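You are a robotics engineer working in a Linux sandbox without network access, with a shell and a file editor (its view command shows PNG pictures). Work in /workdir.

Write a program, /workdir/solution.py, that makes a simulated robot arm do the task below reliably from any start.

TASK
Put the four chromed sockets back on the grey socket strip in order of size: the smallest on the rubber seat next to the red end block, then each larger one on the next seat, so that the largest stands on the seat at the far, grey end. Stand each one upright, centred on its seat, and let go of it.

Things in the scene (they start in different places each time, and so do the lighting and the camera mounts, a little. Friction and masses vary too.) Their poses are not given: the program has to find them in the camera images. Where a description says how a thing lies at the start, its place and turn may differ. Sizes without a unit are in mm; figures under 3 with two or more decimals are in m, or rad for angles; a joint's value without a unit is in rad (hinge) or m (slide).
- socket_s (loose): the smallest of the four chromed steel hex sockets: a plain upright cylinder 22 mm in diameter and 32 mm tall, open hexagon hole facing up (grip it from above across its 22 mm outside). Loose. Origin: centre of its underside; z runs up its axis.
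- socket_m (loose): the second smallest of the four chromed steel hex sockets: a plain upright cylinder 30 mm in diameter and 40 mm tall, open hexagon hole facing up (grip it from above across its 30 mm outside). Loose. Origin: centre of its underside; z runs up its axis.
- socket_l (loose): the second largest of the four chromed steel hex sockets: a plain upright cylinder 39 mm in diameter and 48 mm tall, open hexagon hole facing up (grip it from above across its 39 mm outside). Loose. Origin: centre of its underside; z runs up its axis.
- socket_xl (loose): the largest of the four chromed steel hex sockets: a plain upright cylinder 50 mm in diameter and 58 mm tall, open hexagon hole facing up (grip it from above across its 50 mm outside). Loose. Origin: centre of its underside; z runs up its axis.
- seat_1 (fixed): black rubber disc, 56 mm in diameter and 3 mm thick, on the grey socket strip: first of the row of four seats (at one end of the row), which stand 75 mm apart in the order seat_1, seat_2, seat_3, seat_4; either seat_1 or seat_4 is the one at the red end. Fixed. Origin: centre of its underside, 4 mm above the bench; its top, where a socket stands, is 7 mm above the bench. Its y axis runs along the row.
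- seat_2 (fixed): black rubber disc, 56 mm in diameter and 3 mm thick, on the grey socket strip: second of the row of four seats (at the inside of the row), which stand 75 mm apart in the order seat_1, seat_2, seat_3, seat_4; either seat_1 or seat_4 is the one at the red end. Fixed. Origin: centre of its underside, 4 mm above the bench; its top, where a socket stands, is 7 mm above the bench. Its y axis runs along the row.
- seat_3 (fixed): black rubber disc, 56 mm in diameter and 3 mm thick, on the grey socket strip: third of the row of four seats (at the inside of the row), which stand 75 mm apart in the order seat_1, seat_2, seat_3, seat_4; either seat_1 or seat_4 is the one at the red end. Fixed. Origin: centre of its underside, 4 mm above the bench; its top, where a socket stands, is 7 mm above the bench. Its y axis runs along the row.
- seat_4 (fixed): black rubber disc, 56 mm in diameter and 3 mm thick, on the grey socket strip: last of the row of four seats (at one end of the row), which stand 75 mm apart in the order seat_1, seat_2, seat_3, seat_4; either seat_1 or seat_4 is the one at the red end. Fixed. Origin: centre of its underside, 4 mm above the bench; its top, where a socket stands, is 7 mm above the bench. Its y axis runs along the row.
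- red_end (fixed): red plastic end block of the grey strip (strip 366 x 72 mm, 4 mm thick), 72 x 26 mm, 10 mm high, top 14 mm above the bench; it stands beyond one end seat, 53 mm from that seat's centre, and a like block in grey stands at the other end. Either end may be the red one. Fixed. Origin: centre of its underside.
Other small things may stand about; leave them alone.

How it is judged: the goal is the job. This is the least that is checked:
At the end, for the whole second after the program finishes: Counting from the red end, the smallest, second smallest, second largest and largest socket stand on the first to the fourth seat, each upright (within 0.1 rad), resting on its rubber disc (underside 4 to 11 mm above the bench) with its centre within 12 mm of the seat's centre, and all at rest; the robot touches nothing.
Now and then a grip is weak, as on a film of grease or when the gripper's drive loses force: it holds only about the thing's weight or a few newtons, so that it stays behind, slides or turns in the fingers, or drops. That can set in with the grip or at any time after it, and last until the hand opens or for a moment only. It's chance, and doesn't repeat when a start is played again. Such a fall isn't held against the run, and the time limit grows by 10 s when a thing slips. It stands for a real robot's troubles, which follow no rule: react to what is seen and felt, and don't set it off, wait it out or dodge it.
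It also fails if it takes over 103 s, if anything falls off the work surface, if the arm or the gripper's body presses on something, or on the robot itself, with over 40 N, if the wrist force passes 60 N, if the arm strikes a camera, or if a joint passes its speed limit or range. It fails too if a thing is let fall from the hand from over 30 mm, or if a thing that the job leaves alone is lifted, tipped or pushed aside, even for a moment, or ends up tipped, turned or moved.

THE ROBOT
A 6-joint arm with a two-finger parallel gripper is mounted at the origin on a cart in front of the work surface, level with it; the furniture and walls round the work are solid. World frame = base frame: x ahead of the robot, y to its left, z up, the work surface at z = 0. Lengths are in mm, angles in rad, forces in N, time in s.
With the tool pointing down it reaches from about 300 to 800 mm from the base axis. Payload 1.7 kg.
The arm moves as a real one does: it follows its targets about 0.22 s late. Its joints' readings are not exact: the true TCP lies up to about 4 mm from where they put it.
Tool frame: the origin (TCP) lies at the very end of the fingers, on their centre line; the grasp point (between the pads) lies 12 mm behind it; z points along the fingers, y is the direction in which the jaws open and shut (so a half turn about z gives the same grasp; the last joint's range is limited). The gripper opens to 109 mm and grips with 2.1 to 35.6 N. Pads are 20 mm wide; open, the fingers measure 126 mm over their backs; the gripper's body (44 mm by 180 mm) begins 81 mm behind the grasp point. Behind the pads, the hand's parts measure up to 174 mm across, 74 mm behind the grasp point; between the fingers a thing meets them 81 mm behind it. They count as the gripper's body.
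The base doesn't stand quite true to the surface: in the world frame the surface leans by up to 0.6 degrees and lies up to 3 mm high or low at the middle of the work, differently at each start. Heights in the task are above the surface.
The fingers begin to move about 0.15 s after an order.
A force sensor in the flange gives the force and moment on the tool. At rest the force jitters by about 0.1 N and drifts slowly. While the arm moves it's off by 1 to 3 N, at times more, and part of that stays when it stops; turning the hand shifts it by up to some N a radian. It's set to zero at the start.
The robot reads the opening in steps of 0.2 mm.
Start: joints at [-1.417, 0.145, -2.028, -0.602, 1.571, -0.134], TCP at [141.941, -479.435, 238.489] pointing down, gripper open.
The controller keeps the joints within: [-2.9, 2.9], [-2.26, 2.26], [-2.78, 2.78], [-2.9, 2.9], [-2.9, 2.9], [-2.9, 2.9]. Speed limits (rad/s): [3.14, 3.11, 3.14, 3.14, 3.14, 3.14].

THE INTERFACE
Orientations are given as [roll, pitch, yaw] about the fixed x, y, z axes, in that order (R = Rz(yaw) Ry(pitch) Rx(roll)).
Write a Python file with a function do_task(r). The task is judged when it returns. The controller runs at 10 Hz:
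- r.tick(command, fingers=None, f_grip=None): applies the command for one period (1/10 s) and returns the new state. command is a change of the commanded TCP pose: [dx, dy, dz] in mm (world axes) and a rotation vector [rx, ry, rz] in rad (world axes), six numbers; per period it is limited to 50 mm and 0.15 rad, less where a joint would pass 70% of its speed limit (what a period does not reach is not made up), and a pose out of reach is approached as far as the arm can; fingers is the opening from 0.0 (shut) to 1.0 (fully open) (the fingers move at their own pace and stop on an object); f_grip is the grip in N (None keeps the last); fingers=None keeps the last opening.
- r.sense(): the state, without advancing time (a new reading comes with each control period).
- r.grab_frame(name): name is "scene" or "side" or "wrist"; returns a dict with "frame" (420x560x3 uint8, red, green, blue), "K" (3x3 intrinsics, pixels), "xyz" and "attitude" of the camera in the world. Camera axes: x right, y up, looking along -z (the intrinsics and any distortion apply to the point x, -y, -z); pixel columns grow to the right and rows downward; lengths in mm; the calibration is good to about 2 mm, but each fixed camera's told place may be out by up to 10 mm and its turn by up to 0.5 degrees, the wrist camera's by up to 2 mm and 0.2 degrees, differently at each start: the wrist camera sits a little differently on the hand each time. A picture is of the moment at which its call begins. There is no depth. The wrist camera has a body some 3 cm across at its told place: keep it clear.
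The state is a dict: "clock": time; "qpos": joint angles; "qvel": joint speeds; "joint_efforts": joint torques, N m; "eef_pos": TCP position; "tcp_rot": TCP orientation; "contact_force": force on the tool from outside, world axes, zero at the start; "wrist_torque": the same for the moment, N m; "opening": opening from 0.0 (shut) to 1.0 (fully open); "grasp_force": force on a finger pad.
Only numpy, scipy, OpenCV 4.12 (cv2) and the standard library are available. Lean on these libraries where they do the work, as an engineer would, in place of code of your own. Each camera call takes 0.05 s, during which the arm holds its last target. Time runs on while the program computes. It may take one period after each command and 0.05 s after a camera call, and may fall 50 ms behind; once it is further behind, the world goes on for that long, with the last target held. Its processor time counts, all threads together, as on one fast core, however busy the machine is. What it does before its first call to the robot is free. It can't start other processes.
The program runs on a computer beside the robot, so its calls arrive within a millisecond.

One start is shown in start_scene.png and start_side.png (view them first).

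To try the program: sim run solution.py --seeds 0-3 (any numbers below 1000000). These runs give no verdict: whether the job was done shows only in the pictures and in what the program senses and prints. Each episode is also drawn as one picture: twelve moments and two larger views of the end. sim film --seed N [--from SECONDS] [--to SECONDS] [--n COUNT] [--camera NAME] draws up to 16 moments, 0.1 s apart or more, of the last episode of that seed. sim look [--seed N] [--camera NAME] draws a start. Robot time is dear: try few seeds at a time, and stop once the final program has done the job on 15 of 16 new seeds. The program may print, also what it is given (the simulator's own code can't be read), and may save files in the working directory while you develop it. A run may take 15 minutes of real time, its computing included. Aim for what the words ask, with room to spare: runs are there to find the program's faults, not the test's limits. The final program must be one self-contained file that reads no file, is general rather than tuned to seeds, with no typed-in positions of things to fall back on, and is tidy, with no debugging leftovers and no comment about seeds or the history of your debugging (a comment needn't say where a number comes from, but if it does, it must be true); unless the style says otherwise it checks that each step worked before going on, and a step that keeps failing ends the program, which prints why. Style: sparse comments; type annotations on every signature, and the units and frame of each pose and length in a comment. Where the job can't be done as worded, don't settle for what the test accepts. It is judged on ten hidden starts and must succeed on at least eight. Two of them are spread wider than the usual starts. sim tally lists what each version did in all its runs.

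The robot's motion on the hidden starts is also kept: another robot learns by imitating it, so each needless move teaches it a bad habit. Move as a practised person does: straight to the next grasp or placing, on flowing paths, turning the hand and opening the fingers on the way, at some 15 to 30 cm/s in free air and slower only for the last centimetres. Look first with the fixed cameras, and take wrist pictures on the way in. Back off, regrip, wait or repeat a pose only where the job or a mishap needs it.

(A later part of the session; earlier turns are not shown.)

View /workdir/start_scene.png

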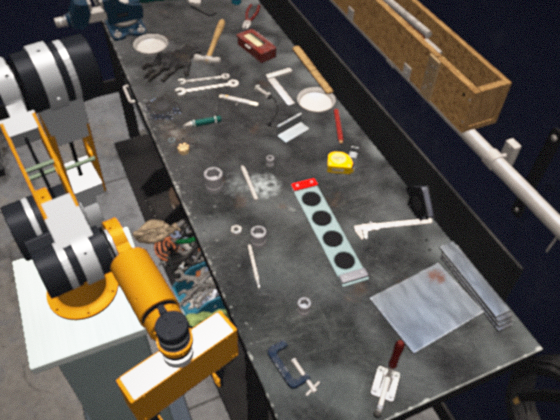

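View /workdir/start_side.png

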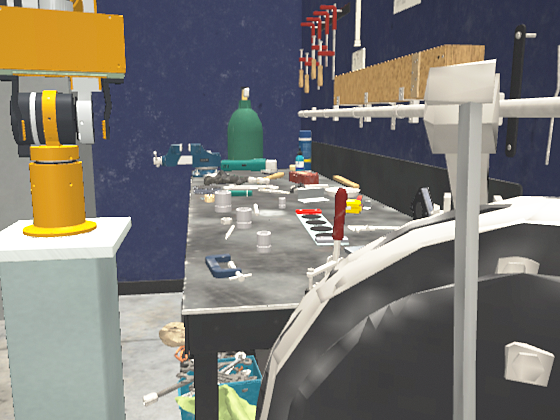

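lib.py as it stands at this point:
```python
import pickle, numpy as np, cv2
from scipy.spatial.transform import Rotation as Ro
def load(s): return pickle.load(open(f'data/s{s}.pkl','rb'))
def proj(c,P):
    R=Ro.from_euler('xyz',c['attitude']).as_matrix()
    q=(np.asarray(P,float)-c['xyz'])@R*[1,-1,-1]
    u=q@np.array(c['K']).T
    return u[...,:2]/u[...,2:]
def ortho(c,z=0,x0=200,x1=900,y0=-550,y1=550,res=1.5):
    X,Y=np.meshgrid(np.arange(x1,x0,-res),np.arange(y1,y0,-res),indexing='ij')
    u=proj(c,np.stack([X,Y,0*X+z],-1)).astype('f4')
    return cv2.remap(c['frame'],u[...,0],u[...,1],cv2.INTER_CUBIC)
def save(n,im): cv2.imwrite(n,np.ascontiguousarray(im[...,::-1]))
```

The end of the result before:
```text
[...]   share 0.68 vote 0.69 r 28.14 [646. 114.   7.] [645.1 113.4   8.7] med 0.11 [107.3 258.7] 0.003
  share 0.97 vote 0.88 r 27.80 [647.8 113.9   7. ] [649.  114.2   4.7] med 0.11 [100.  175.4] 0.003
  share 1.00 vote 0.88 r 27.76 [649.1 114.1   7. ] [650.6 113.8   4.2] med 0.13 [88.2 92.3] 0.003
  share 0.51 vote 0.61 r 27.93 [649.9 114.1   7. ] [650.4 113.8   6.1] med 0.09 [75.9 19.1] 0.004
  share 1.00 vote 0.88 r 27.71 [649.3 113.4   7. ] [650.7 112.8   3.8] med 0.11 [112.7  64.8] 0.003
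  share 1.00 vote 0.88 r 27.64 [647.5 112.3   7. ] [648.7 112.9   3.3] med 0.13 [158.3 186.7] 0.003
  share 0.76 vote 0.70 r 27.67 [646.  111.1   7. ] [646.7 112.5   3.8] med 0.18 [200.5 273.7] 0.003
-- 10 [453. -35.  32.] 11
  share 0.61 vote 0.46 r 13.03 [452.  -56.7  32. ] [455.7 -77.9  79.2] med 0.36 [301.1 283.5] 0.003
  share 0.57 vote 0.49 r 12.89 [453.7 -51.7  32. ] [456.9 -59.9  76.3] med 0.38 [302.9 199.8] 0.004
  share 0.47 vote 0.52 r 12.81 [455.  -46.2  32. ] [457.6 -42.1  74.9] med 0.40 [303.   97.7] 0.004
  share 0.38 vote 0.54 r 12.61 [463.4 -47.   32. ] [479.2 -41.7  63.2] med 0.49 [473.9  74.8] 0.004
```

```bash
cd /workdir; cat > solution.py <<'E'
"""Stand four sockets on their seats in order of size, the smallest at the red end.

Lengths are in mm, angles in rad, forces in N and times in s. Points and poses are in the
world (base) frame, and heights are above the bench, unless a comment says otherwise.
"""
from __future__ import annotations

from dataclasses import dataclass, field
from itertools import permutations
from typing import Any, Callable, Iterator

import cv2
import numpy as np
from scipy import ndimage, signal
from scipy.spatial.transform import Rotation

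Array = np.ndarray
cv2.setNumThreads(1)

SEAT_RADIUS, SEAT_TOP, SEAT_PITCH = 28.0, 7.0, 75.0  # mm
RED_TOP, RED_TO_SEAT, RED_AREA = 14.0, 53.0, 72.0 * 26.0  # mm, mm, mm^2
REACH = (280.0, 820.0)  # mm from the base axis

PERIOD = 0.1  # s
STROKE = 109.0  # mm between the open pads
GRIP = 20.0  # N
SPEED, ACCEL = 260.0, 800.0  # mm/s, mm/s^2
TURN_SPEED = 1.0  # rad/s
WRIST_RANGE = 2.7  # rad of the last joint that are used
JAW_GAP = 11.0  # mm between pad and socket on the way in
LOW_CLEARANCE = 22.0  # mm above the bench that clears the end blocks and flat clutter
HAND_ROW = 335  # the hand fills the wrist picture below this pixel row

ANGLES = np.linspace(0, 2 * np.pi, 72, endpoint=False)
CIRCLE = np.c_[np.cos(ANGLES), np.sin(ANGLES), np.zeros_like(ANGLES)]
UP = np.array([0.0, 0.0, 1.0])


class Failure(Exception):
    """A step kept failing."""


@dataclass
class Socket:
    index: int
    name: str
    radius: float  # mm
    height: float  # mm
    grip_height: float  # mm from the underside up to the TCP when gripped
    floor: float = 0.0  # mm above the bench of what it stands on
    trusted: bool = False  # its place is known well enough to steer round it
    sighted: bool = False  # the wrist camera has seen it where it now stands
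    placed: bool = False
    tries: int = 0

    @property
    def top(self) -> float:
        return self.floor + self.height


# ---------------------------------------------------------------- vision

class View:
    """A calibrated picture."""

    def __init__(self, shot: dict[str, Any]) -> None:
        self.rgb = np.asarray(shot["frame"], np.float32)
        self.grey = cv2.transform(self.rgb, np.full((1, 3), 1 / 3))
        self.eye = np.asarray(shot["xyz"], float)  # mm, world
        axes = Rotation.from_euler("xyz", shot["attitude"]).as_matrix() * [1, -1, -1]
        self.to_image = np.asarray(shot["K"]) @ axes.T
        self.focal = float(shot["K"][0][0])

    def project(self, points: Array) -> Array:
        """Pixels (column, row) of world points."""
        uvw = (np.asarray(points) - self.eye) @ self.to_image.T
        return uvw[..., :2] / np.maximum(uvw[..., 2:], 1e-6)

    def ground(self, pixel: Array, z: float) -> Array:
        """The world point at height z that a pixel shows."""
        ray = np.linalg.solve(self.to_image, [*pixel, 1.0])
        return self.eye + ray * (z - self.eye[2]) / ray[2]

    def plan(self, image: Array, corner: Array, step: float, shape: tuple[int, int]) -> Array:
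        """Top view of the level plane through corner: rows along x, columns along y, step mm apart."""
        grid = np.c_[[0, step, 0], [step, 0, 0], corner - self.eye]
        return cv2.warpPerspective(image, self.to_image @ grid, shape[::-1], borderMode=cv2.BORDER_REPLICATE,
                                   flags=cv2.INTER_LINEAR | cv2.WARP_INVERSE_MAP)

    def pixel_size(self, point: Array) -> float:
        """mm that one pixel spans at a world point."""
        return float(np.linalg.norm(point - self.eye)) / self.focal

    def beside_hand(self, points: Array) -> Array:
        """Which world points lie in the part of a wrist picture that the hand's body leaves free."""
        pixels = self.project(points)
        return ((pixels > 1) & (pixels < [self.grey.shape[1] - 2, HAND_ROW])).all(-1)


def find_seats(view: View) -> Array | None:
    """The four seat centres (x, y), red end first: a row of dark discs that starts at a red block."""
    step, shape = 2.0, (330, 650)
    corner = np.array([240.0, -650.0, SEAT_TOP])
    rgb = view.plan(view.rgb, corner, step, shape)
    radii = step * np.hypot(*np.mgrid[-18:19, -18:19])
    inside, around = radii < SEAT_RADIUS - 2, abs(radii - SEAT_RADIUS - 4) < 3
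    disc = cv2.filter2D(rgb.mean(2), -1, around / around.sum() - inside / inside.sum())
    red = rgb[..., 0] > 1.8 * np.maximum(rgb[..., 1], rgb[..., 2]) + 20
    _, _, stats, centres = cv2.connectedComponentsWithStats(red.astype(np.uint8))
    turns = np.radians(np.arange(360))
    rows = np.c_[np.cos(turns), np.sin(turns)][:, None] * (RED_TO_SEAT + SEAT_PITCH * np.arange(4))[:, None]
    shifts = np.mgrid[-8:9:2, -8:9:2].reshape(2, -1).T
    best, seats = 30.0, None
    for area, centre in zip(stats[1:, cv2.CC_STAT_AREA] * step**2, centres[1:]):
        if not 0.4 < area / RED_AREA < 2:
            continue
        block = view.ground(view.project(corner + [*centre[::-1] * step, 0]), RED_TOP)[:2]
        trials = (block + shifts[:, None, None] + rows).reshape(-1, 4, 2)
        contrast = ndimage.map_coordinates(disc, ((trials - corner[:2]) / step).T, order=1)
        score = (contrast.mean(0) + contrast.min(0)) / 2
        if score.max() > best:
            best, seats = score.max(), trials[score.argmax()]
    return seats


def detail(image: Array) -> Array:
    return image - cv2.GaussianBlur(image, (0, 0), 1.4)


def draw_socket(view: View, socket: Socket, xy: Array) -> tuple[Array, Array, Array]:
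    """How a socket standing at xy looks from afar: template, its mask, and the top centre's pixel in it."""
    def ring(radius_share: float, height_share: float) -> Array:
        return view.project(CIRCLE[::2] * socket.radius * radius_share + [*xy, socket.height * height_share])

    def hull(*rings: Array) -> Array:
        canvas = np.zeros(4 * size[::-1], np.uint8)
        points = np.round(((np.vstack(rings) - origin + 0.5) * 4 - 0.5) * 16).astype(np.int32)
        return cv2.fillConvexPoly(canvas, cv2.convexHull(points), 1, cv2.LINE_8, 4) > 0

    def shrink(image: Array, blur: float) -> Array:
        return cv2.GaussianBlur(cv2.resize(image.astype(np.float32), size, interpolation=cv2.INTER_AREA), (0, 0), blur)

    top, outline = ring(1, 1), np.vstack([ring(1, 0), ring(1, 1)])
    origin = np.floor(outline.min(0)) - 4
    size = (np.ceil(outline.max(0)) + 5 - origin).astype(int)
    body = hull(outline)
    groove = hull(ring(1, 0.32), top) & ~hull(ring(1, 0.32 + 3 / socket.height), top)
    bore_wall = hull(ring(0.71, 1)) & ~hull(ring(0.71, 0.52))
    shade = 0.3 * body + 0.55 * groove + 0.7 * (hull(top) & ~bore_wall)
    mask = (shrink(body, 1.0) > 0.2).astype(np.float32)
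    return detail(shrink(shade, 0.75)), mask, view.project([*xy, socket.height]) - origin


def match_socket(view: View, socket: Socket) -> list[tuple[float, Array]]:
    """Places (x, y) within reach where a fixed camera may show this socket, with scores, best first."""
    image, tile, found = detail(view.grey), 140, []
    for xy in np.mgrid[350:800:tile, -490:500:tile].reshape(2, -1).T:
        template, mask, anchor = draw_socket(view, socket, xy)
        corners = np.c_[xy + 0.55 * tile * np.array([[-1, -1], [-1, 1], [1, -1], [1, 1]]), [socket.height] * 4]
        pixels = view.project(corners) - anchor
        low = np.maximum(pixels.min(0).astype(int), 0)
        high = np.maximum(pixels.max(0).astype(int) + template.shape[::-1] + 1, 0)
        window = image[low[1]:high[1], low[0]:high[0]]
        if np.less_equal(window.shape, template.shape).any():
            continue
        scores = np.nan_to_num(cv2.matchTemplate(window, template, cv2.TM_CCOEFF_NORMED, mask=mask), posinf=0)
        for row, col in np.argwhere((scores == cv2.dilate(scores, np.ones((7, 7)))) & (scores > 0.45)):
            place = view.ground(low + anchor + [col, row], socket.height)[:2]
            if abs(place - xy).max() < 0.53 * tile and REACH[0] < np.linalg.norm(place) < REACH[1]:
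                found.append((float(scores[row, col]), place))
    return sorted(found, key=lambda match: -match[0])


@dataclass
class Rim:
    centre: Array  # mm, world, in the level plane in which it was sought
    radius: float  # mm, in that plane
    share: float  # of the circle that the picture's edges follow


def refine_rim(view: View, centre: Array, radius: float, sign: int) -> Rim:
    """Fit a circle to the edges near a level circle; sign is +1 if it is bright inside, -1 if dark."""
    pixel = view.pixel_size(centre)
    basis = np.c_[CIRCLE[:, :2], np.ones(len(CIRCLE))]
    for span in (2 * pixel + 0.1 * radius, 2 * pixel):
        radii, step = np.linspace(radius - span, radius + span, 21, retstep=True)
        points = centre + CIRCLE[:, None] * radii[:, None]
        profiles = cv2.remap(view.grey, view.project(points).astype(np.float32), None, cv2.INTER_CUBIC)
        drop = -sign * pixel / step * ndimage.gaussian_filter1d(profiles, 0.6 * pixel / step, order=1, mode="nearest")
        peak = np.maximum(drop - 0.6 * drop.max(1, keepdims=True), 1e-9)
        edges = peak @ radii / peak.sum(1)
        seen = (drop.max(1) > 8) & view.beside_hand(points).all(1)
        weight = seen * 1.0
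        for tolerance in (2.0, 1.0, 0.5, 0.5):
            fit = np.linalg.lstsq(basis * weight[:, None], edges * weight, rcond=None)[0]
            miss = abs(edges - basis @ fit) / pixel
            weight = seen / (1 + (miss / tolerance) ** 2)
        centre, radius = centre + [*fit[:2], 0], max(fit[2], 1.0)
    return Rim(centre, radius, float((seen & (miss < 0.45)).mean()))


def find_rim(view: View, guess: Array, radius: float, sign: int, search: float, share: float = 0.65) -> Rim | None:
    """The level circle of this radius within search mm of guess in a wrist picture."""
    step = max(radius / 14, 0.8 * view.pixel_size(guess))
    half = int(radius / step) + 3
    reach = int(search / step) + half
    corner = guess - [reach * step, reach * step, 0]
    patch = cv2.GaussianBlur(view.plan(view.grey, corner, step, (2 * reach + 1, 2 * reach + 1)), (0, 0), 0.8)
    slope = np.dstack(np.gradient(patch))
    slope /= np.hypot(slope[..., :1], slope[..., 1:]) + 5
    offsets = np.dstack(np.mgrid[-half:half + 1, -half:half + 1])
    radii = np.linalg.norm(offsets, axis=2, keepdims=True) + 1e-9
    band = np.exp(-(radii - radius / step) ** 2)
    votes = cv2.matchTemplate(slope, (-sign * offsets / radii * band / band.sum()).astype(np.float32), cv2.TM_CCORR)
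    for _ in range(4):
        _, vote, _, (col, row) = cv2.minMaxLoc(votes)
        if vote < 0.3:
            break
        cv2.circle(votes, (col, row), half // 2, 0, -1)
        rim = refine_rim(view, corner + [(row + half) * step, (col + half) * step, 0], radius, sign)
        if rim.share >= share and abs(rim.radius / radius - 1) < 0.08:
            return rim
    return None


class BenchMap:
    """Kalman filter over the places of things, the bench plane and the cameras' errors."""

    PLANE, TWIST, EDGE, SCENE, STRIP, SOCKETS, SIZE = slice(0, 3), 3, 4, slice(6, 8), 8, 11, 19

    def __init__(self, seats: Array) -> None:
        self.along = (seats[3] - seats[0]) / (3 * SEAT_PITCH)  # unit vector from the red end
        self.mean = np.zeros(self.SIZE)
        self.cov = np.diag(np.square([3, 0.007, 0.007, 0.02, 0.3, 0.3, 12, 12, 1e3, 1e3, 0.015] + [1e3] * 8))
        self.see_from_scene(self.strip_rows(0.0), seats.mean(0))

    def strip_rows(self, distance: float) -> Array:
        rows = np.zeros((2, self.SIZE))
        rows[:, self.STRIP:self.STRIP + 3] = np.c_[np.eye(2), distance * np.array([-self.along[1], self.along[0]])]
        return rows

    def socket_rows(self, index: int) -> Array:
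        return np.eye(2, self.SIZE, self.SOCKETS + 2 * index)

    def plane_row(self, xy: Array) -> Array:
        row = np.zeros(self.SIZE)
        row[self.PLANE] = 1, xy[0] - np.mean(REACH), xy[1]
        return row

    def above(self, xy: Array, height: float) -> Array:
        """The world point that lies height above the bench at xy."""
        return np.array([*xy, self.plane_row(xy) @ self.mean + height])

    def seat(self, index: int) -> Array:
        distance = (index - 1.5) * SEAT_PITCH
        return self.strip_rows(distance) @ self.mean + distance * self.along

    def socket(self, index: int) -> Array:
        return self.socket_rows(index) @ self.mean

    def doubt(self, rows: Array) -> float:
        """mm within which a place is sure to lie."""
        return float(np.clip(6 + 3 * np.sqrt((rows @ self.cov @ rows.T).diagonal().max()), 0, 35))

    def reset_socket(self, index: int, xy: Array, spread: float) -> None:
        own = slice(self.SOCKETS + 2 * index, self.SOCKETS + 2 * index + 2)
        self.mean[own] = xy
        self.cov[own], self.cov[:, own] = 0, 0
        self.cov[own, own] = spread**2 * np.eye(2)

    def update(self, rows: Array, values: Array, noise: Array) -> None:
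        gain = self.cov @ rows.T @ np.linalg.inv(rows @ self.cov @ rows.T + np.diag(np.square(noise)))
        self.mean += gain @ (values - rows @ self.mean)
        self.cov -= gain @ rows @ self.cov
        self.cov = (self.cov + self.cov.T) / 2

    def see_from_scene(self, rows: Array, xy: Array) -> None:
        self.update(rows + np.eye(2, self.SIZE, self.SCENE.start), xy, np.full(2, 4.0))

    def see_from_wrist(self, rows: Array, shift: Array, rim: Rim, radius: float, sign: int, view: View, tcp: Array) -> None:
        """Take in a rim that was sought at its nominal world height; its place is rows @ state + shift."""
        sight, lever = rim.centre - view.eye, rim.centre[:2] - tcp[:2]
        rise = self.plane_row(rim.centre) / -sight[2]
        pixel = view.pixel_size(rim.centre)
        model = np.vstack([rows + np.outer(sight[:2], rise), radius * rise])
        model[:2, self.TWIST] = -lever[1], lever[0]
        model[2, self.EDGE + (sign < 0)] = pixel
        noise = (0.4 + 0.004 * np.linalg.norm(lever)) / rim.share**2
        self.cov += 0.1 * rows.T @ rows * (np.arange(self.SIZE) != self.STRIP + 2) * (np.arange(self.SIZE) != self.STRIP + 2)[:, None]
        self.update(model, np.r_[rim.centre[:2] - shift, rim.radius - radius],
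                    np.array([noise, noise, 0.2 * pixel / rim.share**2]))


# ---------------------------------------------------------------- motion

def pointing_down(yaw: float) -> Rotation:
    return Rotation.from_euler("xyz", [np.pi, 0, yaw])


def ramp(distance: float, speed: float = SPEED, accel: float = ACCEL) -> Array:
    """Progress from 0 to 1, one value per period, of a move that starts and ends gently."""
    speed = min(speed, np.sqrt(max(abs(distance), 1e-3) * accel))
    cruise = max(int(np.ceil(abs(distance) / speed / PERIOD)), 1)
    rates = np.convolve(np.ones(cruise), np.hanning(int(np.ceil(speed / accel / PERIOD)) + 3)[1:-1])
    return np.cumsum(rates) / rates.sum()


def arch(start: Array, goal: Array, top: float, turn: float, clear: Callable[[Array], bool]) -> Array:
    """Progress (across, up, down) per period of a move over world height top.

    Rising, crossing and sinking overlap as far as clear() accepts the path that the lagging arm takes.
    """
    across = max(ramp(np.linalg.norm((goal - start)[:2])), ramp(turn, TURN_SPEED, 4.0), key=len)
    up, down = ramp(top - start[2]), ramp(top - goal[2], 0.7 * SPEED, 0.7 * ACCEL)
    options = [(wait, early) for wait in range(len(up) + 3) for early in range(-3, len(down))]
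    for wait, early in sorted(options, key=lambda option: option[0] - option[1]):
        sink = max(wait + len(across) - early, 0)
        ticks = np.arange(max(sink + len(down), len(up)))
        progress = np.stack([np.interp(ticks - delay, np.arange(len(part)), part, left=0)
                             for part, delay in ((across, wait), (up, 0), (down, sink))], 1)
        padded = np.pad(progress, ((0, 5), (0, 0)), "edge")
        lagged = signal.resample_poly if False else signal.lfilter([0.55], [1, -0.45], padded, axis=0)
        if clear(on_arch(start, goal, top, ndimage.zoom(lagged, (3, 1), order=1))):
            break
    return progress


def on_arch(start: Array, goal: Array, top: float, progress: Array) -> Array:
    across, up, down = np.moveaxis(progress, -1, 0)
    xy = start[:2] + np.multiply.outer(across, goal[:2] - start[:2])
    z = start[2] + up * (top - start[2]) + down * (goal[2] - top)
    return np.concatenate([xy, z[..., None]], -1)


class Arm:
    """Keeps the commanded TCP pose, which the robot's interface takes only changes of."""

    def __init__(self, robot: Any) -> None:
        self.robot = robot
        self.state = robot.sense()
        self.target = self.position  # mm, world
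        self.attitude = Rotation.from_euler("xyz", self.state["tcp_rot"])
        self.jaws = STROKE  # mm ordered

    @property
    def position(self) -> Array:
        return np.array(self.state["eef_pos"], float)

    @property
    def yaw(self) -> float:
        """Commanded yaw, unwrapped so that the last joint's angle is the bearing minus it."""
        bearing = np.arctan2(self.target[1], self.target[0])
        axis = self.attitude.apply([0, 1, 0])
        return bearing + (np.arctan2(axis[0], -axis[1]) - bearing + np.pi) % (2 * np.pi) - np.pi

    @property
    def opening(self) -> float:
        return STROKE * self.state["opening"]

    @property
    def lift_force(self) -> float:
        return float(self.state["contact_force"][2])

    def step(self, target: Array | None = None, attitude: Rotation | None = None) -> None:
        shift = np.zeros(3) if target is None else target - self.target
        shift *= min(1, 40 / max(np.linalg.norm(shift), 1e-9))
        turn = np.zeros(3) if attitude is None else (attitude * self.attitude.inv()).as_rotvec()
        turn *= min(1, 0.14 / max(np.linalg.norm(turn), 1e-9))
        self.state = self.robot.tick([*shift, *turn], min(self.jaws / STROKE, 1.0), GRIP)
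        self.target = self.target + shift
        self.attitude = Rotation.from_rotvec(turn) * self.attitude

    def wait(self, done: Callable[[], bool], limit: float) -> bool:
        for _ in range(round(limit / PERIOD)):
            if done():
                return True
            self.step()
        return done()


# ---------------------------------------------------------------- the job

class Job:
    def __init__(self, robot: Any) -> None:
        self.robot = robot
        self.sockets = [Socket(0, "socket_s", 11.0, 32.0, 17.0), Socket(1, "socket_m", 15.0, 40.0, 19.0),
                        Socket(2, "socket_l", 19.5, 48.0, 24.0), Socket(3, "socket_xl", 25.0, 58.0, 32.0)]
        self.held: Socket | None = None
        view = self.scene_view()
        seats = find_seats(view)
        if seats is None:
            raise Failure("the scene camera does not show the strip")
        self.map = BenchMap(seats)
        self.search_scene(view, self.sockets)
        self.arm = Arm(robot)

    def scene_view(self) -> View:
        shots = [self.robot.grab_frame("scene") for _ in range(2)]
        return View({**shots[0], "frame": np.mean([shot["frame"] for shot in shots], 0)})

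    def search_scene(self, view: View, sockets: list[Socket]) -> None:
        matches = sorted(((score, socket.index, xy) for socket in sockets for score, xy in match_socket(view, socket)),
                         key=lambda match: -match[0])
        taken: dict[int, Array] = {}
        for score, index, xy in matches:
            if index not in taken and all(np.linalg.norm(xy - other) > 25 for other in taken.values()):
                taken[index] = xy
                self.map.reset_socket(index, xy, 1e3)
                self.map.see_from_scene(self.map.socket_rows(index), xy)
                self.sockets[index].trusted = score > 0.68
                print("scene", index, xy.round(), round(score, 2))

    def look(self) -> None:
        """Take a wrist picture and refine the map with the rims in it."""
        view, tcp = View(self.robot.grab_frame("wrist")), self.arm.position
        for socket in self.sockets:
            index = socket.index
            guess = np.r_[self.map.socket(index), socket.top]
            if socket is not self.held and not socket.placed and view.beside_hand(guess):
                rows = self.map.socket_rows(index)
                rim = find_rim(view, guess, socket.radius, 1, self.map.doubt(rows))
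                if rim:
                    self.map.see_from_wrist(rows, np.zeros(2), rim, socket.radius, 1, view, tcp)
                    socket.sighted = socket.trusted = True
            guess = np.r_[self.map.seat(index), SEAT_TOP]
            if not socket.placed and view.beside_hand(guess):
                distance = (index - 1.5) * SEAT_PITCH
                rows = self.map.strip_rows(distance)
                rim = find_rim(view, guess, SEAT_RADIUS, -1, self.map.doubt(rows))
                if rim:
                    self.map.see_from_wrist(rows, distance * self.map.along, rim, SEAT_RADIUS, -1, view, tcp)

    def next_socket(self) -> Socket:
        def length(order: tuple[Socket, ...]) -> float:
            stops = [self.arm.target[:2]]
            for socket in order:
                stops += [self.map.socket(socket.index), self.map.seat(socket.index)]
            return float(np.linalg.norm(np.diff(stops, axis=0), axis=1).sum())

        return min(permutations([socket for socket in self.sockets if not socket.placed]), key=length)[0]

    def choose_yaw(self, xy: Array, socket: Socket, liked: float) -> float:
        """The yaw nearest to liked at which the open fingers round a socket at xy miss the others."""
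        yaws = np.arctan2(xy[1], xy[0]) + np.linspace(-WRIST_RANGE, WRIST_RANGE, 109)
        yaws = np.r_[yaws, np.clip(liked, yaws[0], yaws[-1])]
        cost = abs(yaws - liked)
        for other in self.sockets:
            if other is not socket:
                dx, dy = self.map.socket(other.index) - xy
                across = abs(dx * np.sin(yaws) - dy * np.cos(yaws)) - (socket.radius + JAW_GAP + 18)
                along = abs(dx * np.cos(yaws) + dy * np.sin(yaws)) - 12
                gap = np.hypot(np.maximum(across, 0), np.maximum(along, 0)) - other.radius
                cost += 0.3 * np.maximum(12 - gap, 0)
        return float(yaws[cost.argmin()])

    def across_row(self) -> float:
        """The yaw, on the hand's present side, at which the jaws open across the strip."""
        yaw = np.arctan2(self.map.along[1], self.map.along[0])
        return float(yaw + np.pi * np.round((self.arm.yaw - yaw) / np.pi))

    def travel(self, goal: Callable[[], Array], yaw: float, leave: float, enter: float, lowest: float,
               aim: Socket | None) -> Iterator[float]:
        """Arch over to goal(), which may be refined on the way; yields the mm still to cross after each period.

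        The TCP moves straight up to the world height leave, straight down from enter, and crosses at lowest or above.
        """
        arm, start, end = self.arm, self.arm.target, goal()
        hang = self.held.grip_height if self.held else 0.0
        girth = (self.held.radius if self.held else max(arm.opening / 2, aim.radius + JAW_GAP if aim else 0)) + 14
        others = [other for other in self.sockets if other is not self.held and other is not aim]
        places = np.array([self.map.above(self.map.socket(other.index), other.top + 10 + hang) for other in others])
        widths = np.array([other.radius + girth + (4 if other.sighted else 14) for other in others])

        def floor(xy: Array) -> Array:
            near = np.linalg.norm(xy[:, None] - places[:, :2], axis=2) < widths
            heights = np.where(near, places[:, 2], 0).max(1)
            out, left = np.linalg.norm(xy - start[:2], axis=1), np.linalg.norm(xy - end[:2], axis=1)
            heights = np.maximum(heights, np.where(out < left, leave, enter))
            return np.where(np.minimum(out, left) < 3, -np.inf, heights)

        top = max(floor(np.linspace(start[:2], end[:2], 60)).max() + 10, lowest, start[2], end[2])
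        attitude, turn = arm.attitude, yaw - arm.yaw
        level = (pointing_down(arm.yaw) * attitude.inv()).as_rotvec()
        steps = arch(start, end, top, turn, lambda path: bool((path[:, 2] >= floor(path[:, :2])).all()))
        for progress in steps:
            end = end + np.clip(0.6 * (goal() - end), -6, 6)
            turned = Rotation.from_rotvec(UP * turn * progress[0]) * Rotation.from_rotvec(level * progress[0])
            arm.step(on_arch(start, end, top, progress), turned * attitude)
            yield float(np.linalg.norm((arm.position - end)[:2]))

    def pick(self, socket: Socket) -> bool:
        arm, index = self.arm, socket.index
        leave = max([arm.target[2]] + [self.map.above(arm.target[:2], other.top + 6)[2] for other in self.sockets
                                       if np.linalg.norm(self.map.socket(other.index) - arm.target[:2]) < 30])
        leave = min(leave, 80)

        def goal() -> Array:
            return self.map.above(self.map.socket(index), socket.floor + socket.grip_height)

        yaw = self.choose_yaw(self.map.socket(index), socket, self.across_row())
        since = 0
        for left in self.travel(goal, yaw, leave, socket.top + 14, socket.top + 45, socket):
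            since += 1
            if arm.position[2] > leave:
                arm.jaws = 2 * (socket.radius + JAW_GAP)
            if since >= 3 and left < 220 and arm.target[2] > socket.top:
                self.look()
                since = 0
            if arm.target[2] < socket.top + 20 and left < 60 and not socket.sighted:
                return False
        for _ in range(8):
            if np.linalg.norm(arm.position - goal()) < 5:
                break
            arm.step(goal())
        arm.jaws = 0.0
        arm.wait(lambda: arm.state["grasp_force"] > 0.6 * GRIP, 1.2)
        print("grip", socket.name, round(arm.opening, 1), (arm.position - goal()).round(1))
        if abs(arm.opening - 2 * socket.radius) > 3:
            return False
        self.held = socket
        return True

    def place(self, socket: Socket) -> bool:
        arm, index = self.arm, socket.index
        hang = arm.position[2] - self.map.above(arm.position[:2], socket.floor)[2]

        def goal() -> Array:
            return self.map.above(self.map.seat(index), SEAT_TOP + hang + 2)

        yaw = self.choose_yaw(self.map.seat(index), socket, np.clip(arm.yaw, self.across_row() - 0.3, self.across_row() + 0.3))
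        since = 0
        for left in self.travel(goal, yaw, hang + LOW_CLEARANCE - 4, hang + LOW_CLEARANCE - 4, hang + LOW_CLEARANCE + 10, None):
            since += 1
            if since >= 4 and left < 200:
                self.look()
                since = 0
            if arm.opening < 2 * socket.radius - 4:
                raise Failure("lost")
        free = arm.lift_force
        for _ in range(12):
            arm.step(np.r_[goal()[:2], arm.target[2] - 1.5])
            if arm.lift_force - free > 4:
                break
        print("touch", (arm.position - goal()).round(1), arm.lift_force - free)
        arm.jaws = 2 * (socket.radius + 7)
        arm.step(np.r_[arm.target[:2], arm.position[2]])
        arm.wait(lambda: arm.opening > 2 * socket.radius + 4, 1.0)
        self.held, socket.placed, socket.floor = None, True, SEAT_TOP
        self.map.reset_socket(index, arm.position[:2], 2.0)
        return True

    def run(self) -> None:
        while not all(socket.placed for socket in self.sockets):
            socket = self.next_socket()
            if not self.pick(socket):
                raise Failure("pick")
            self.place(socket)
        start = self.arm.target
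        for share in ramp(70):
            self.arm.step(start + 70 * share * UP)
        self.arm.wait(lambda: False, 0.3)
        self.look()
        print(self.map.mean[:8].round(3))


def do_task(r: Any) -> None:
    try:
        Job(r).run()
    except Failure as failure:
        print(f"stopped: {failure}")
E
cat > wrap.txt <<'E'

import pickle as _p, time as _t, traceback as _tb
_do=do_task
class _R:
    def __init__(s,r): s.r=r; s.log=[]; s.pics=[]
    def sense(s): return s.r.sense()
    def tick(s,c,f=None,g=None):
        st=s.r.tick(c,f,g); s.log.append((list(c),f,st)); return st
    def grab_frame(s,n):
        d=s.r.grab_frame(n); s.pics.append((n,len(s.log),d)); return d
def do_task(r):
    w=_R(r)
    try: _do(w)
    except Exception: print(_tb.format_exc())
    for n in ('wrist','scene','side'): w.grab_frame(n)
    tag='%.3f'%w.pics[0][2]['xyz'][0]
    _p.dump((w.log,w.pics),open(f'data/r{tag}.pkl','wb')); print('TAG',tag)
E
cat > dev.sh <<'E'
cat solution.py ${2:-/dev/null} wrap.txt > dev.py; sim run dev.py --seeds $1 | tee out.txt
python3 - <<'P'
import re,os
for s,tag in re.findall(r'seed (\d+): .*?TAG (\S+)',open('out.txt').read(),re.S): os.rename(f'data/r{tag}.pkl',f'data/run{s}.pkl')
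P
E
cat > show.py <<'E'
import sys;from lib import *
np.set_printoptions(precision=1,suppress=True,linewidth=200,floatmode='fixed')
log,pics=pickle.load(open(f'data/run{sys.argv[1]}.pkl','rb')); a,b=map(float,sys.argv[2:4])
pk={i:n for n,i,d in pics}
for i,(c,f,s) in enumerate(log):
    if a<=s['clock']<=b: print('%.2f'%s['clock'],np.array(c[:3]),s['eef_pos'],'%.2f'%s['tcp_rot'][2],'F',s['contact_force'],'o %.0f %.1f g %.1f'%(f*109,s['opening']*109,s['grasp_force']),pk.get(i+1,''))
E
bash dev.sh 0; python3 show.py 0 0 14
```

```text
seed 0: ran (26.07 s, 0.37 s of it while the program computed)
  peaks (forces smoothed over 0.04 s; joint_speed as a share of its limit): {'wrist_N': 15.8, 'joint_speed': 0.23}
  printed:
    scene 2 [537. 377.] 0.93
    scene 3 [ 497. -289.] 0.92
    scene 0 [443. 225.] 0.89
    scene 1 [ 559. -113.] 0.86
    grip socket_xl 49.8 [-0.1 -0.1  1.2]
    touch [ 0.3 -0.9 -1.1] 8.107472183794801
    grip socket_m 29.6 [ 0.5 -0.6  1.6]
    touch [ 0.6 -0.8 -0.7] 9.812823998049472
    grip socket_s 21.3 [ 0.4 -0.3  1.4]
    touch [ 0.7 -0.3 -2.3] 8.430762623503467
    grip socket_l 38.7 [ 0.5 -0.1  1.8]
    touch [ 1.1 -0.5 -1.9] 11.063525767004538
    [ 2.0160e+00 -4.0000e-03  5.0000e-03  2.0000e-02  5.2000e-02 -2.3900e-01
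      9.7900e-01  1.0415e+01]
    TAG 96.718
seed 0 drawn, picture: /workdir/pics/film_23_0.png
1 run
0.57 [1.8 1.0 0.0] [ 141.9 -479.0  237.8] -1.28 F [-0.1 -0.3 -0.3] o 109 109.0 g 0.0 
0.67 [7.4 4.0 0.0] [ 142.0 -479.0  238.2] -1.28 F [-0.4  0.0 -0.1] o 72 109.0 g 0.0 
0.77 [14.8  7.9  0.0] [ 145.1 -478.1  239.1] -1.29 F [-1.9 -0.2  0.6] o 72 105.6 g 0.0 
0.87 [20.3 10.9  0.0] [ 153.7 -473.6  239.1] -1.30 F [-1.3 -0.9 -0.7] o 72 91.9 g 0.0 
0.97 [22.2 11.9  0.0] [ 167.9 -465.7  238.6] -1.31 F [-1.6 -0.7 -1.1] o 72 77.0 g 0.0 
1.07 [22.2 11.9  0.0] [ 186.2 -455.9  238.5] -1.32 F [-0.7  0.5 -0.1] o 72 72.6 g 0.0 
1.17 [22.2 11.9  0.0] [ 207.0 -445.0  238.6] -1.33 F [-0.4  0.1 -0.7] o 72 72.1 g 0.0 
1.27 [22.2 11.9  0.0] [ 228.6 -433.6  238.8] -1.35 F [-0.6  0.1 -0.3] o 72 71.9 g 0.0 
1.37 [22.2 11.9  0.0] [ 250.4 -421.4  238.8] -1.37 F [-0.5  1.6 -1.2] o 72 71.9 g 0.0 
1.47 [22.2 11.9 -1.4] [ 271.7 -408.2  238.7] -1.38 F [-0.3  0.1 -0.5] o 72 71.9 g 0.0 
1.57 [22.2 11.9 -5.7] [ 293.6 -395.9  238.6] -1.40 F [-0.9  0.1 -0.5] o 72 71.9 g 0.0 
1.67 [ 22.2  11.9 -11.4] [ 315.8 -384.4  236.6] -1.42 F [ 0.2 -0.1  0.1] o 72 71.9 g 0.0 wrist
1.82 [ 21.9  11.4 -15.7] [ 346.4 -367.7  226.9] -1.44 F [ 0.6  0.2 -0.9] o 72 71.9 g 0.0 
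1.92 [ 22.0  11.6 -17.1] [ 364.0 -358.8  218.4] -1.45 F [ 1.1 -0.2  0.6] o 72 71.9 g 0.0 
2.02 [ 22.1  11.7 -17.1] [ 383.7 -348.9  205.9] -1.47 F [ 0.1 -0.2  0.4] o 72 71.9 g 0.0 wrist
2.17 [ 22.4  10.6 -17.0] [ 412.7 -332.8  182.7] -1.49 F [ 0.2  0.1 -0.8] o 72 71.9 g 0.0 
2.27 [ 20.4  10.2 -17.0] [ 430.1 -324.3  170.2] -1.50 F [-0.2 -0.1  0.8] o 72 71.9 g 0.0 
2.37 [ 14.8   7.6 -17.0] [ 449.5 -315.4  156.2] -1.52 F [ 0.1 -0.6 -0.6] o 72 71.9 g 0.0 wrist
2.52 [  7.6   3.0 -17.0] [ 473.6 -302.3  132.0] -1.53 F [ 1.0 -0.3 -0.4] o 72 71.9 g 0.0 
2.62 [  1.9   0.6 -17.0] [ 483.9 -297.4  119.2] -1.54 F [1.3 0.1 0.2] o 72 71.9 g 0.0 
2.72 [  0.0  -0.1 -17.0] [ 490.9 -294.7  104.9] -1.55 F [ 1.3  1.3 -0.7] o 72 71.9 g 0.0 wrist
2.87 [ -0.1  -0.4 -15.5] [ 494.9 -293.0   81.5] -1.55 F [ 1.0 -0.9 -0.1] o 72 71.9 g 0.0 
2.97 [ -0.0  -0.2 -11.3] [ 496.5 -293.5   69.8] -1.55 F [1.5 0.3 0.5] o 72 71.9 g 0.0 
3.07 [-0.0 -0.1 -5.7] [ 497.2 -293.9   57.7] -1.55 F [ 1.8 -0.3  0.1] o 72 71.9 g 0.0 
3.17 [-0.0 -0.0 -1.4] [ 497.1 -294.0   47.1] -1.55 F [ 1.3 -0.1 -0.8] o 72 71.9 g 0.0 
3.27 [-0.0 -0.0  0.0] [ 496.8 -293.8   39.7] -1.55 F [ 1.3 -0.2  0.5] o 72 71.9 g 0.0 
3.37 [0.0 0.0 0.0] [ 496.7 -293.8   36.4] -1.55 F [ 0.7 -1.3 -0.0] o 72 71.9 g 0.0 
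3.47 [0.0 0.0 0.0] [ 496.8 -293.9   35.4] -1.55 F [0.2 0.2 0.1] o 0 71.9 g 0.0 
3.57 [0.0 0.0 0.0] [ 496.8 -294.0   34.9] -1.55 F [ 0.4 -0.0  0.3] o 0 68.6 g 0.0 
3.67 [0.0 0.0 0.0] [ 496.8 -293.9   34.5] -1.55 F [ 0.8 -0.2 -0.3] o 0 55.0 g 0.0 
3.77 [0.0 0.0 0.0] [ 496.9 -294.2   34.5] -1.55 F [-0.2  0.4  2.2] o 0 49.8 g 20.0 
3.87 [0.0 0.0 4.0] [ 496.9 -294.2   34.5] -1.55 F [0.0 0.1 1.5] o 0 49.8 g 20.0 
3.97 [ 0.0  0.0 11.9] [ 496.9 -294.2   34.5] -1.55 F [ 0.8 -0.5 -2.4] o 0 49.8 g 20.0 
4.07 [ 1.4  1.4 11.9] [ 495.8 -293.3   36.9] -1.55 F [ 0.9  0.0 -5.7] o 0 49.8 g 20.0 
4.17 [5.5 5.6 4.0] [ 496.1 -293.5   46.9] -1.55 F [ 0.0 -1.0 -6.2] o 0 49.8 g 20.0 
4.27 [11.1 11.2  0.0] [ 499.7 -292.7   58.6] -1.56 F [ 0.6 -1.5 -4.9] o 0 49.8 g 20.0 
4.37 [15.3 15.4  0.0] [ 506.7 -286.8   64.6] -1.56 F [-0.4 -1.3 -5.0] o 0 49.8 g 20.0 
4.47 [16.6 16.8  0.0] [ 517.2 -275.7   66.7] -1.56 F [ 0.2 -0.3 -5.6] o 0 49.8 g 20.0 wrist
4.62 [16.6 16.8  0.0] [ 537.9 -255.5   69.1] -1.55 F [ 0.5 -0.9 -4.8] o 0 49.8 g 20.0 
4.72 [16.6 16.8  0.0] [ 549.6 -242.7   67.8] -1.55 F [ 0.3 -1.3 -5.1] o 0 49.8 g 20.0 
4.82 [16.6 16.8  0.0] [ 563.8 -228.2   67.2] -1.55 F [ 1.1 -1.2 -5.7] o 0 49.8 g 20.0 
4.92 [16.6 16.8  0.0] [ 579.7 -212.3   67.2] -1.55 F [ 1.8 -0.4 -4.7] o 0 49.8 g 20.0 wrist
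5.07 [15.3 15.4  0.0] [ 602.5 -188.9   67.2] -1.55 F [ 1.2 -0.9 -5.9] o 0 49.8 g 20.0 
5.17 [11.1 11.2  0.0] [ 614.7 -176.1   67.0] -1.55 F [ 0.1 -2.3 -5.2] o 0 49.8 g 20.0 
5.27 [ 5.5  5.6 -2.7] [ 627.1 -163.8   67.2] -1.55 F [ 2.0 -1.1 -4.7] o 0 49.8 g 20.0 
5.37 [ 1.4  1.4 -8.2] [ 637.1 -153.6   66.3] -1.55 F [ 1.3  0.2 -3.9] o 0 49.8 g 20.0 wrist
5.52 [ 0.0 -0.6 -8.2] [ 643.8 -145.9   59.3] -1.55 F [ 1.1 -1.1 -3.9] o 0 49.8 g 20.0 
5.62 [ 0.0 -0.2 -2.7] [ 643.6 -144.2   52.0] -1.55 F [ 0.3  0.1 -5.0] o 0 49.8 g 20.0 
5.72 [ 0.0 -0.2 -1.5] [ 644.4 -144.3   46.9] -1.55 F [ 2.1 -0.7 -5.1] o 0 49.8 g 20.0 
5.82 [ 0.0  0.0 -1.5] [ 645.3 -144.5   44.2] -1.55 F [ 1.0  0.3 -4.9] o 0 49.8 g 20.0 
5.92 [ 0.0  0.0 -1.5] [ 646.0 -144.7   42.7] -1.55 F [ 1.6 -0.9 -4.6] o 0 49.8 g 20.0 
6.02 [ 0.0  0.0 -1.5] [ 647.0 -144.8   42.3] -1.55 F [-3.3  1.3  3.1] o 0 49.8 g 20.0 
6.12 [0.0 0.0 4.9] [ 647.9 -145.1   42.2] -1.55 F [-6.7  1.9  9.5] o 64 49.8 g 20.0 
6.22 [0.0 0.0 0.0] [ 648.0 -145.0   42.1] -1.55 F [ 1.4 -0.6 -0.7] o 64 53.2 g 0.0 
6.32 [0.0 0.0 0.0] [ 648.0 -145.0   42.2] -1.55 F [ 1.2 -0.3 -0.6] o 64 62.4 g 0.0 
6.42 [0.0 0.0 2.0] [ 648.0 -145.0   42.2] -1.55 F [ 1.2 -0.1 -0.6] o 64 63.8 g 0.0 
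6.52 [0.0 0.0 7.3] [ 647.3 -144.8   42.3] -1.55 F [ 0.8 -0.5 -0.7] o 64 64.0 g 0.0 
6.62 [ 0.0  0.0 12.6] [ 647.0 -144.6   45.8] -1.55 F [ 0.9  0.4 -0.8] o 64 64.0 g 0.0 wrist
6.77 [ 0.0  0.0 12.6] [ 647.2 -144.7   58.4] -1.55 F [ 1.0 -1.1 -1.3] o 64 64.0 g 0.0 
6.87 [-1.8  0.5  7.3] [ 646.8 -144.2   66.9] -1.55 F [ 0.7  0.6 -0.4] o 64 64.0 g 0.0 
6.97 [-7.2  2.0  2.0] [ 646.7 -144.2   76.4] -1.55 F [ 0.8 -0.4 -1.1] o 64 64.0 g 0.0 wrist
7.12 [-14.5   4.0   0.0] [ 643.6 -143.1   86.8] -1.55 F [1.9 0.2 0.7] o 52 64.0 g 0.0 
7.22 [-19.9   5.5   0.0] [ 633.3 -139.8   85.1] -1.55 F [ 1.7  0.2 -0.6] o 52 60.7 g 0.0 
7.32 [-19.9   5.5  -1.4] [ 620.0 -135.4   84.8] -1.55 F [ 2.2 -0.4 -0.2] o 52 53.2 g 0.0 wrist
7.47 [-14.5   4.0  -5.5] [ 596.6 -127.6   85.1] -1.55 F [ 1.6  0.2 -0.4] o 52 52.0 g 0.0 
7.57 [ -7.2   2.0 -11.0] [ 584.2 -124.0   83.7] -1.55 F [ 1.8 -0.2 -0.2] o 52 52.0 g 0.0 
7.67 [ -1.8   0.5 -15.1] [ 573.3 -121.1   78.3] -1.55 F [ 0.7  0.4 -1.6] o 52 52.0 g 0.0 wrist
7.82 [  0.0   0.1 -15.1] [ 565.1 -118.9   66.8] -1.55 F [ 1.4 -0.6  0.2] o 52 52.0 g 0.0 
7.92 [  0.0   0.0 -11.0] [ 563.1 -118.4   56.4] -1.55 F [1.2 1.3 0.4] o 52 52.0 g 0.0 
8.02 [ 0.0  0.0 -5.5] [ 561.9 -118.0   44.4] -1.55 F [ 1.4 -0.7  0.1] o 52 52.0 g 0.0 
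8.12 [ 0.0  0.0 -1.4] [ 561.2 -118.1   33.9] -1.55 F [ 0.9 -0.3  0.2] o 52 52.0 g 0.0 
8.22 [ 0.0  0.0 -0.0] [ 560.4 -118.7   26.6] -1.55 F [0.5 0.0 0.2] o 52 52.0 g 0.0 
8.32 [0.0 0.0 0.0] [ 560.1 -119.4   23.4] -1.55 F [ 1.0 -0.1  0.5] o 52 52.0 g 0.0 
8.42 [0.0 0.0 0.0] [ 560.2 -119.8   22.5] -1.55 F [ 0.8 -0.3  0.4] o 0 52.0 g 0.0 
8.52 [0.0 0.0 0.0] [ 560.3 -120.1   22.2] -1.55 F [ 1.1 -0.3  0.1] o 0 48.5 g 0.0 
8.62 [0.0 0.0 0.0] [ 560.3 -120.2   21.8] -1.55 F [ 1.0 -0.8  0.2] o 0 35.0 g 0.0 
8.72 [0.0 0.0 0.0] [ 560.3 -120.3   21.7] -1.55 F [ 0.7 -0.0  2.5] o 0 29.6 g 20.0 
8.82 [0.0 0.0 1.5] [ 560.4 -120.3   21.7] -1.55 F [0.3 0.2 2.8] o 0 29.6 g 20.0 
8.92 [0.0 0.0 5.4] [ 560.4 -120.3   21.7] -1.55 F [0.5 0.1 3.1] o 0 29.6 g 20.0 
9.02 [0.0 0.0 9.3] [ 559.8 -120.1   21.9] -1.55 F [ 0.8 -0.5 -1.3] o 0 29.6 g 20.0 
9.12 [1.2 1.7 9.3] [ 558.5 -119.7   25.9] -1.55 F [ 0.8 -0.7 -2.0] o 0 29.6 g 20.0 wrist
9.27 [4.7 7.0 5.4] [ 560.0 -120.2   39.8] -1.55 F [ 1.7 -0.0 -0.6] o 0 29.6 g 20.0 
9.37 [ 9.4 14.0  1.5] [ 560.4 -117.7   45.1] -1.56 F [ 1.0 -0.8 -2.5] o 0 29.6 g 20.0 
9.47 [12.9 19.2  0.0] [ 566.2 -109.9   49.3] -1.56 F [ 1.4 -2.0 -1.8] o 0 29.6 g 20.0 
9.57 [14.0 20.9  0.0] [576.8 -96.5  53.5] -1.56 F [ 0.9 -1.2 -1.0] o 0 29.6 g 20.0 wrist
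9.72 [14.0 20.3  0.0] [594.6 -71.3  56.7] -1.55 F [ 0.7 -0.6 -2.1] o 0 29.6 g 20.0 
9.82 [12.9 18.8  0.0] [604.5 -55.7  56.4] -1.55 F [ 1.3 -0.4 -1.8] o 0 29.6 g 20.0 
9.92 [ 9.4 13.7  0.0] [616.5 -38.6  56.5] -1.55 F [ 1.1 -0.3 -1.5] o 0 29.6 g 20.0 
10.02 [ 4.7  6.8 -2.7] [627.7 -21.9  56.5] -1.55 F [ 0.4  0.5 -2.2] o 0 29.6 g 20.0 wrist
10.17 [ 1.1  1.5 -8.4] [638.9  -4.6  54.7] -1.55 F [ 1.1  0.5 -1.9] o 0 29.6 g 20.0 
10.27 [-0.0 -0.1 -8.5] [642.0   0.2  50.3] -1.55 F [ 1.0 -0.9 -1.2] o 0 29.6 g 20.0 
10.37 [-0.0 -0.0 -2.9] [641.4   2.3  41.4] -1.55 F [ 0.7 -0.6 -1.6] o 0 29.6 g 20.0 
10.47 [-0.0 -0.0 -1.5] [641.9   2.9  34.4] -1.55 F [ 2.1  0.5 -1.5] o 0 29.6 g 20.0 
10.57 [ 0.0  0.0 -1.5] [642.6   3.1  31.0] -1.55 F [ 1.1 -0.8 -1.1] o 0 29.6 g 20.0 
10.67 [ 0.0  0.0 -1.5] [643.5   3.3  29.6] -1.55 F [ 1.9 -0.7 -0.5] o 0 29.6 g 20.0 
10.77 [ 0.0  0.0 -1.5] [644.6   3.4  29.3] -1.55 F [-4.0 -0.2  8.2] o 0 29.6 g 20.0 
10.87 [0.0 0.0 5.2] [645.6   3.3  29.3] -1.55 F [-7.5 -0.1 14.7] o 44 29.6 g 20.0 
10.97 [0.0 0.0 0.0] [645.5   3.4  29.0] -1.55 F [ 1.2  0.1 -1.0] o 44 32.9 g 0.0 
11.07 [0.0 0.0 0.0] [645.6   3.4  29.1] -1.55 F [ 1.2 -0.3 -0.3] o 44 42.3 g 0.0 
11.17 [0.0 0.0 2.2] [645.1   3.5  28.6] -1.55 F [ 0.5 -0.4 -0.8] o 44 43.9 g 0.0 
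11.27 [0.0 0.0 7.9] [644.5   3.5  29.1] -1.55 F [ 0.3 -0.3 -0.8] o 44 44.0 g 0.0 
11.37 [ 0.0  0.0 13.7] [644.5   3.5  33.3] -1.55 F [ 0.6 -0.8 -0.7] o 44 44.0 g 0.0 
11.47 [-1.4  1.5 13.7] [644.9   3.5  42.3] -1.55 F [ 0.4 -0.4 -2.3] o 44 44.0 g 0.0 
11.57 [-5.6  6.0  7.9] [645.1   4.2  55.1] -1.55 F [ 1.4 -0.3 -1.3] o 44 44.0 g 0.0 
11.67 [-11.1  11.9   2.2] [642.8   6.9  66.9] -1.55 F [ 1.7 -1.5 -0.4] o 44 44.0 g 0.0 
11.77 [-15.3  16.4   0.0] [636.0  13.6  73.9] -1.55 F [ 1.9 -1.2 -0.2] o 44 44.0 g 0.0 
11.87 [-16.7  17.9   0.0] [623.1  25.1  75.0] -1.55 F [ 0.5 -0.9 -0.9] o 44 44.0 g 0.0 
11.97 [-16.7  17.9   0.0] [609.4  40.0  76.1] -1.55 F [ 1.5 -1.1 -1.0] o 44 44.0 g 0.0 
12.07 [-16.7  17.9   0.0] [593.9  56.8  76.6] -1.55 F [ 2.4 -1.3 -0.6] o 44 44.0 g 0.0 
12.17 [-16.7  17.9   0.0] [577.8  74.2  76.8] -1.55 F [ 1.1 -1.0 -1.8] o 44 44.0 g 0.0 wrist
12.32 [-16.7  17.9   0.0] [554.6  98.9  77.0] -1.55 F [ 1.7  0.1 -0.5] o 44 44.0 g 0.0 
12.42 [-16.7  17.9   0.0] [541.6 112.8  77.1] -1.55 F [ 0.5  0.0 -0.4] o 44 44.0 g 0.0 
12.52 [-16.7  17.9   0.0] [526.6 128.5  76.9] -1.55 F [ 1.2  0.2 -1.2] o 44 44.0 g 0.0 wrist
12.67 [-16.7  17.9   0.0] [504.1 152.4  76.9] -1.55 F [ 0.5 -0.9 -1.0] o 44 44.0 g 0.0 
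12.77 [-15.3  16.4   0.0] [491.3 166.2  77.1] -1.55 F [ 1.7 -0.4 -0.5] o 44 44.0 g 0.0 
12.87 [-11.1  11.9  -1.2] [477.0 181.3  76.9] -1.55 F [ 0.9 -0.8 -0.4] o 44 44.0 g 0.0 wrist
13.02 [-5.6  6.0 -4.9] [458.7 201.1  76.6] -1.55 F [ 1.7 -1.5 -1.1] o 44 44.0 g 0.0 
13.12 [-1.4  1.5 -9.7] [452.5 209.3  76.5] -1.55 F [ 0.6 -0.0  0.3] o 44 44.0 g 0.0 
13.22 [  0.0  -0.0 -13.3] [449.3 214.6  73.3] -1.55 F [ 1.4 -0.6  0.6] o 44 44.0 g 0.0 wrist
13.37 [ -1.1  -4.6 -13.2] [445.3 217.0  58.2] -1.55 F [ 1.3  0.1 -0.3] o 44 44.0 g 0.0 
13.47 [-0.4 -1.8 -9.6] [444.3 216.8  48.8] -1.55 F [ 0.6 -0.1  0.4] o 44 44.0 g 0.0 
13.57 [-0.2 -0.7 -4.8] [442.7 216.0  38.5] -1.55 F [ 0.6 -0.5  0.0] o 44 44.0 g 0.0 
13.67 [-0.1 -0.3 -1.2] [441.6 214.4  29.6] -1.55 F [1.6 0.5 0.1] o 44 44.0 g 0.0 
13.77 [-0.0 -0.2  0.0] [441.3 212.9  24.0] -1.55 F [ 1.3 -0.1 -0.1] o 44 44.0 g 0.0 
13.87 [0.0 0.0 0.0] [441.6 211.8  21.8] -1.55 F [0.5 0.3 0.7] o 44 44.0 g 0.0 
13.97 [0.0 0.0 0.0] [442.0 211.2  21.1] -1.55 F [-0.0  0.2  0.6] o 0 44.0 g 0.0
```

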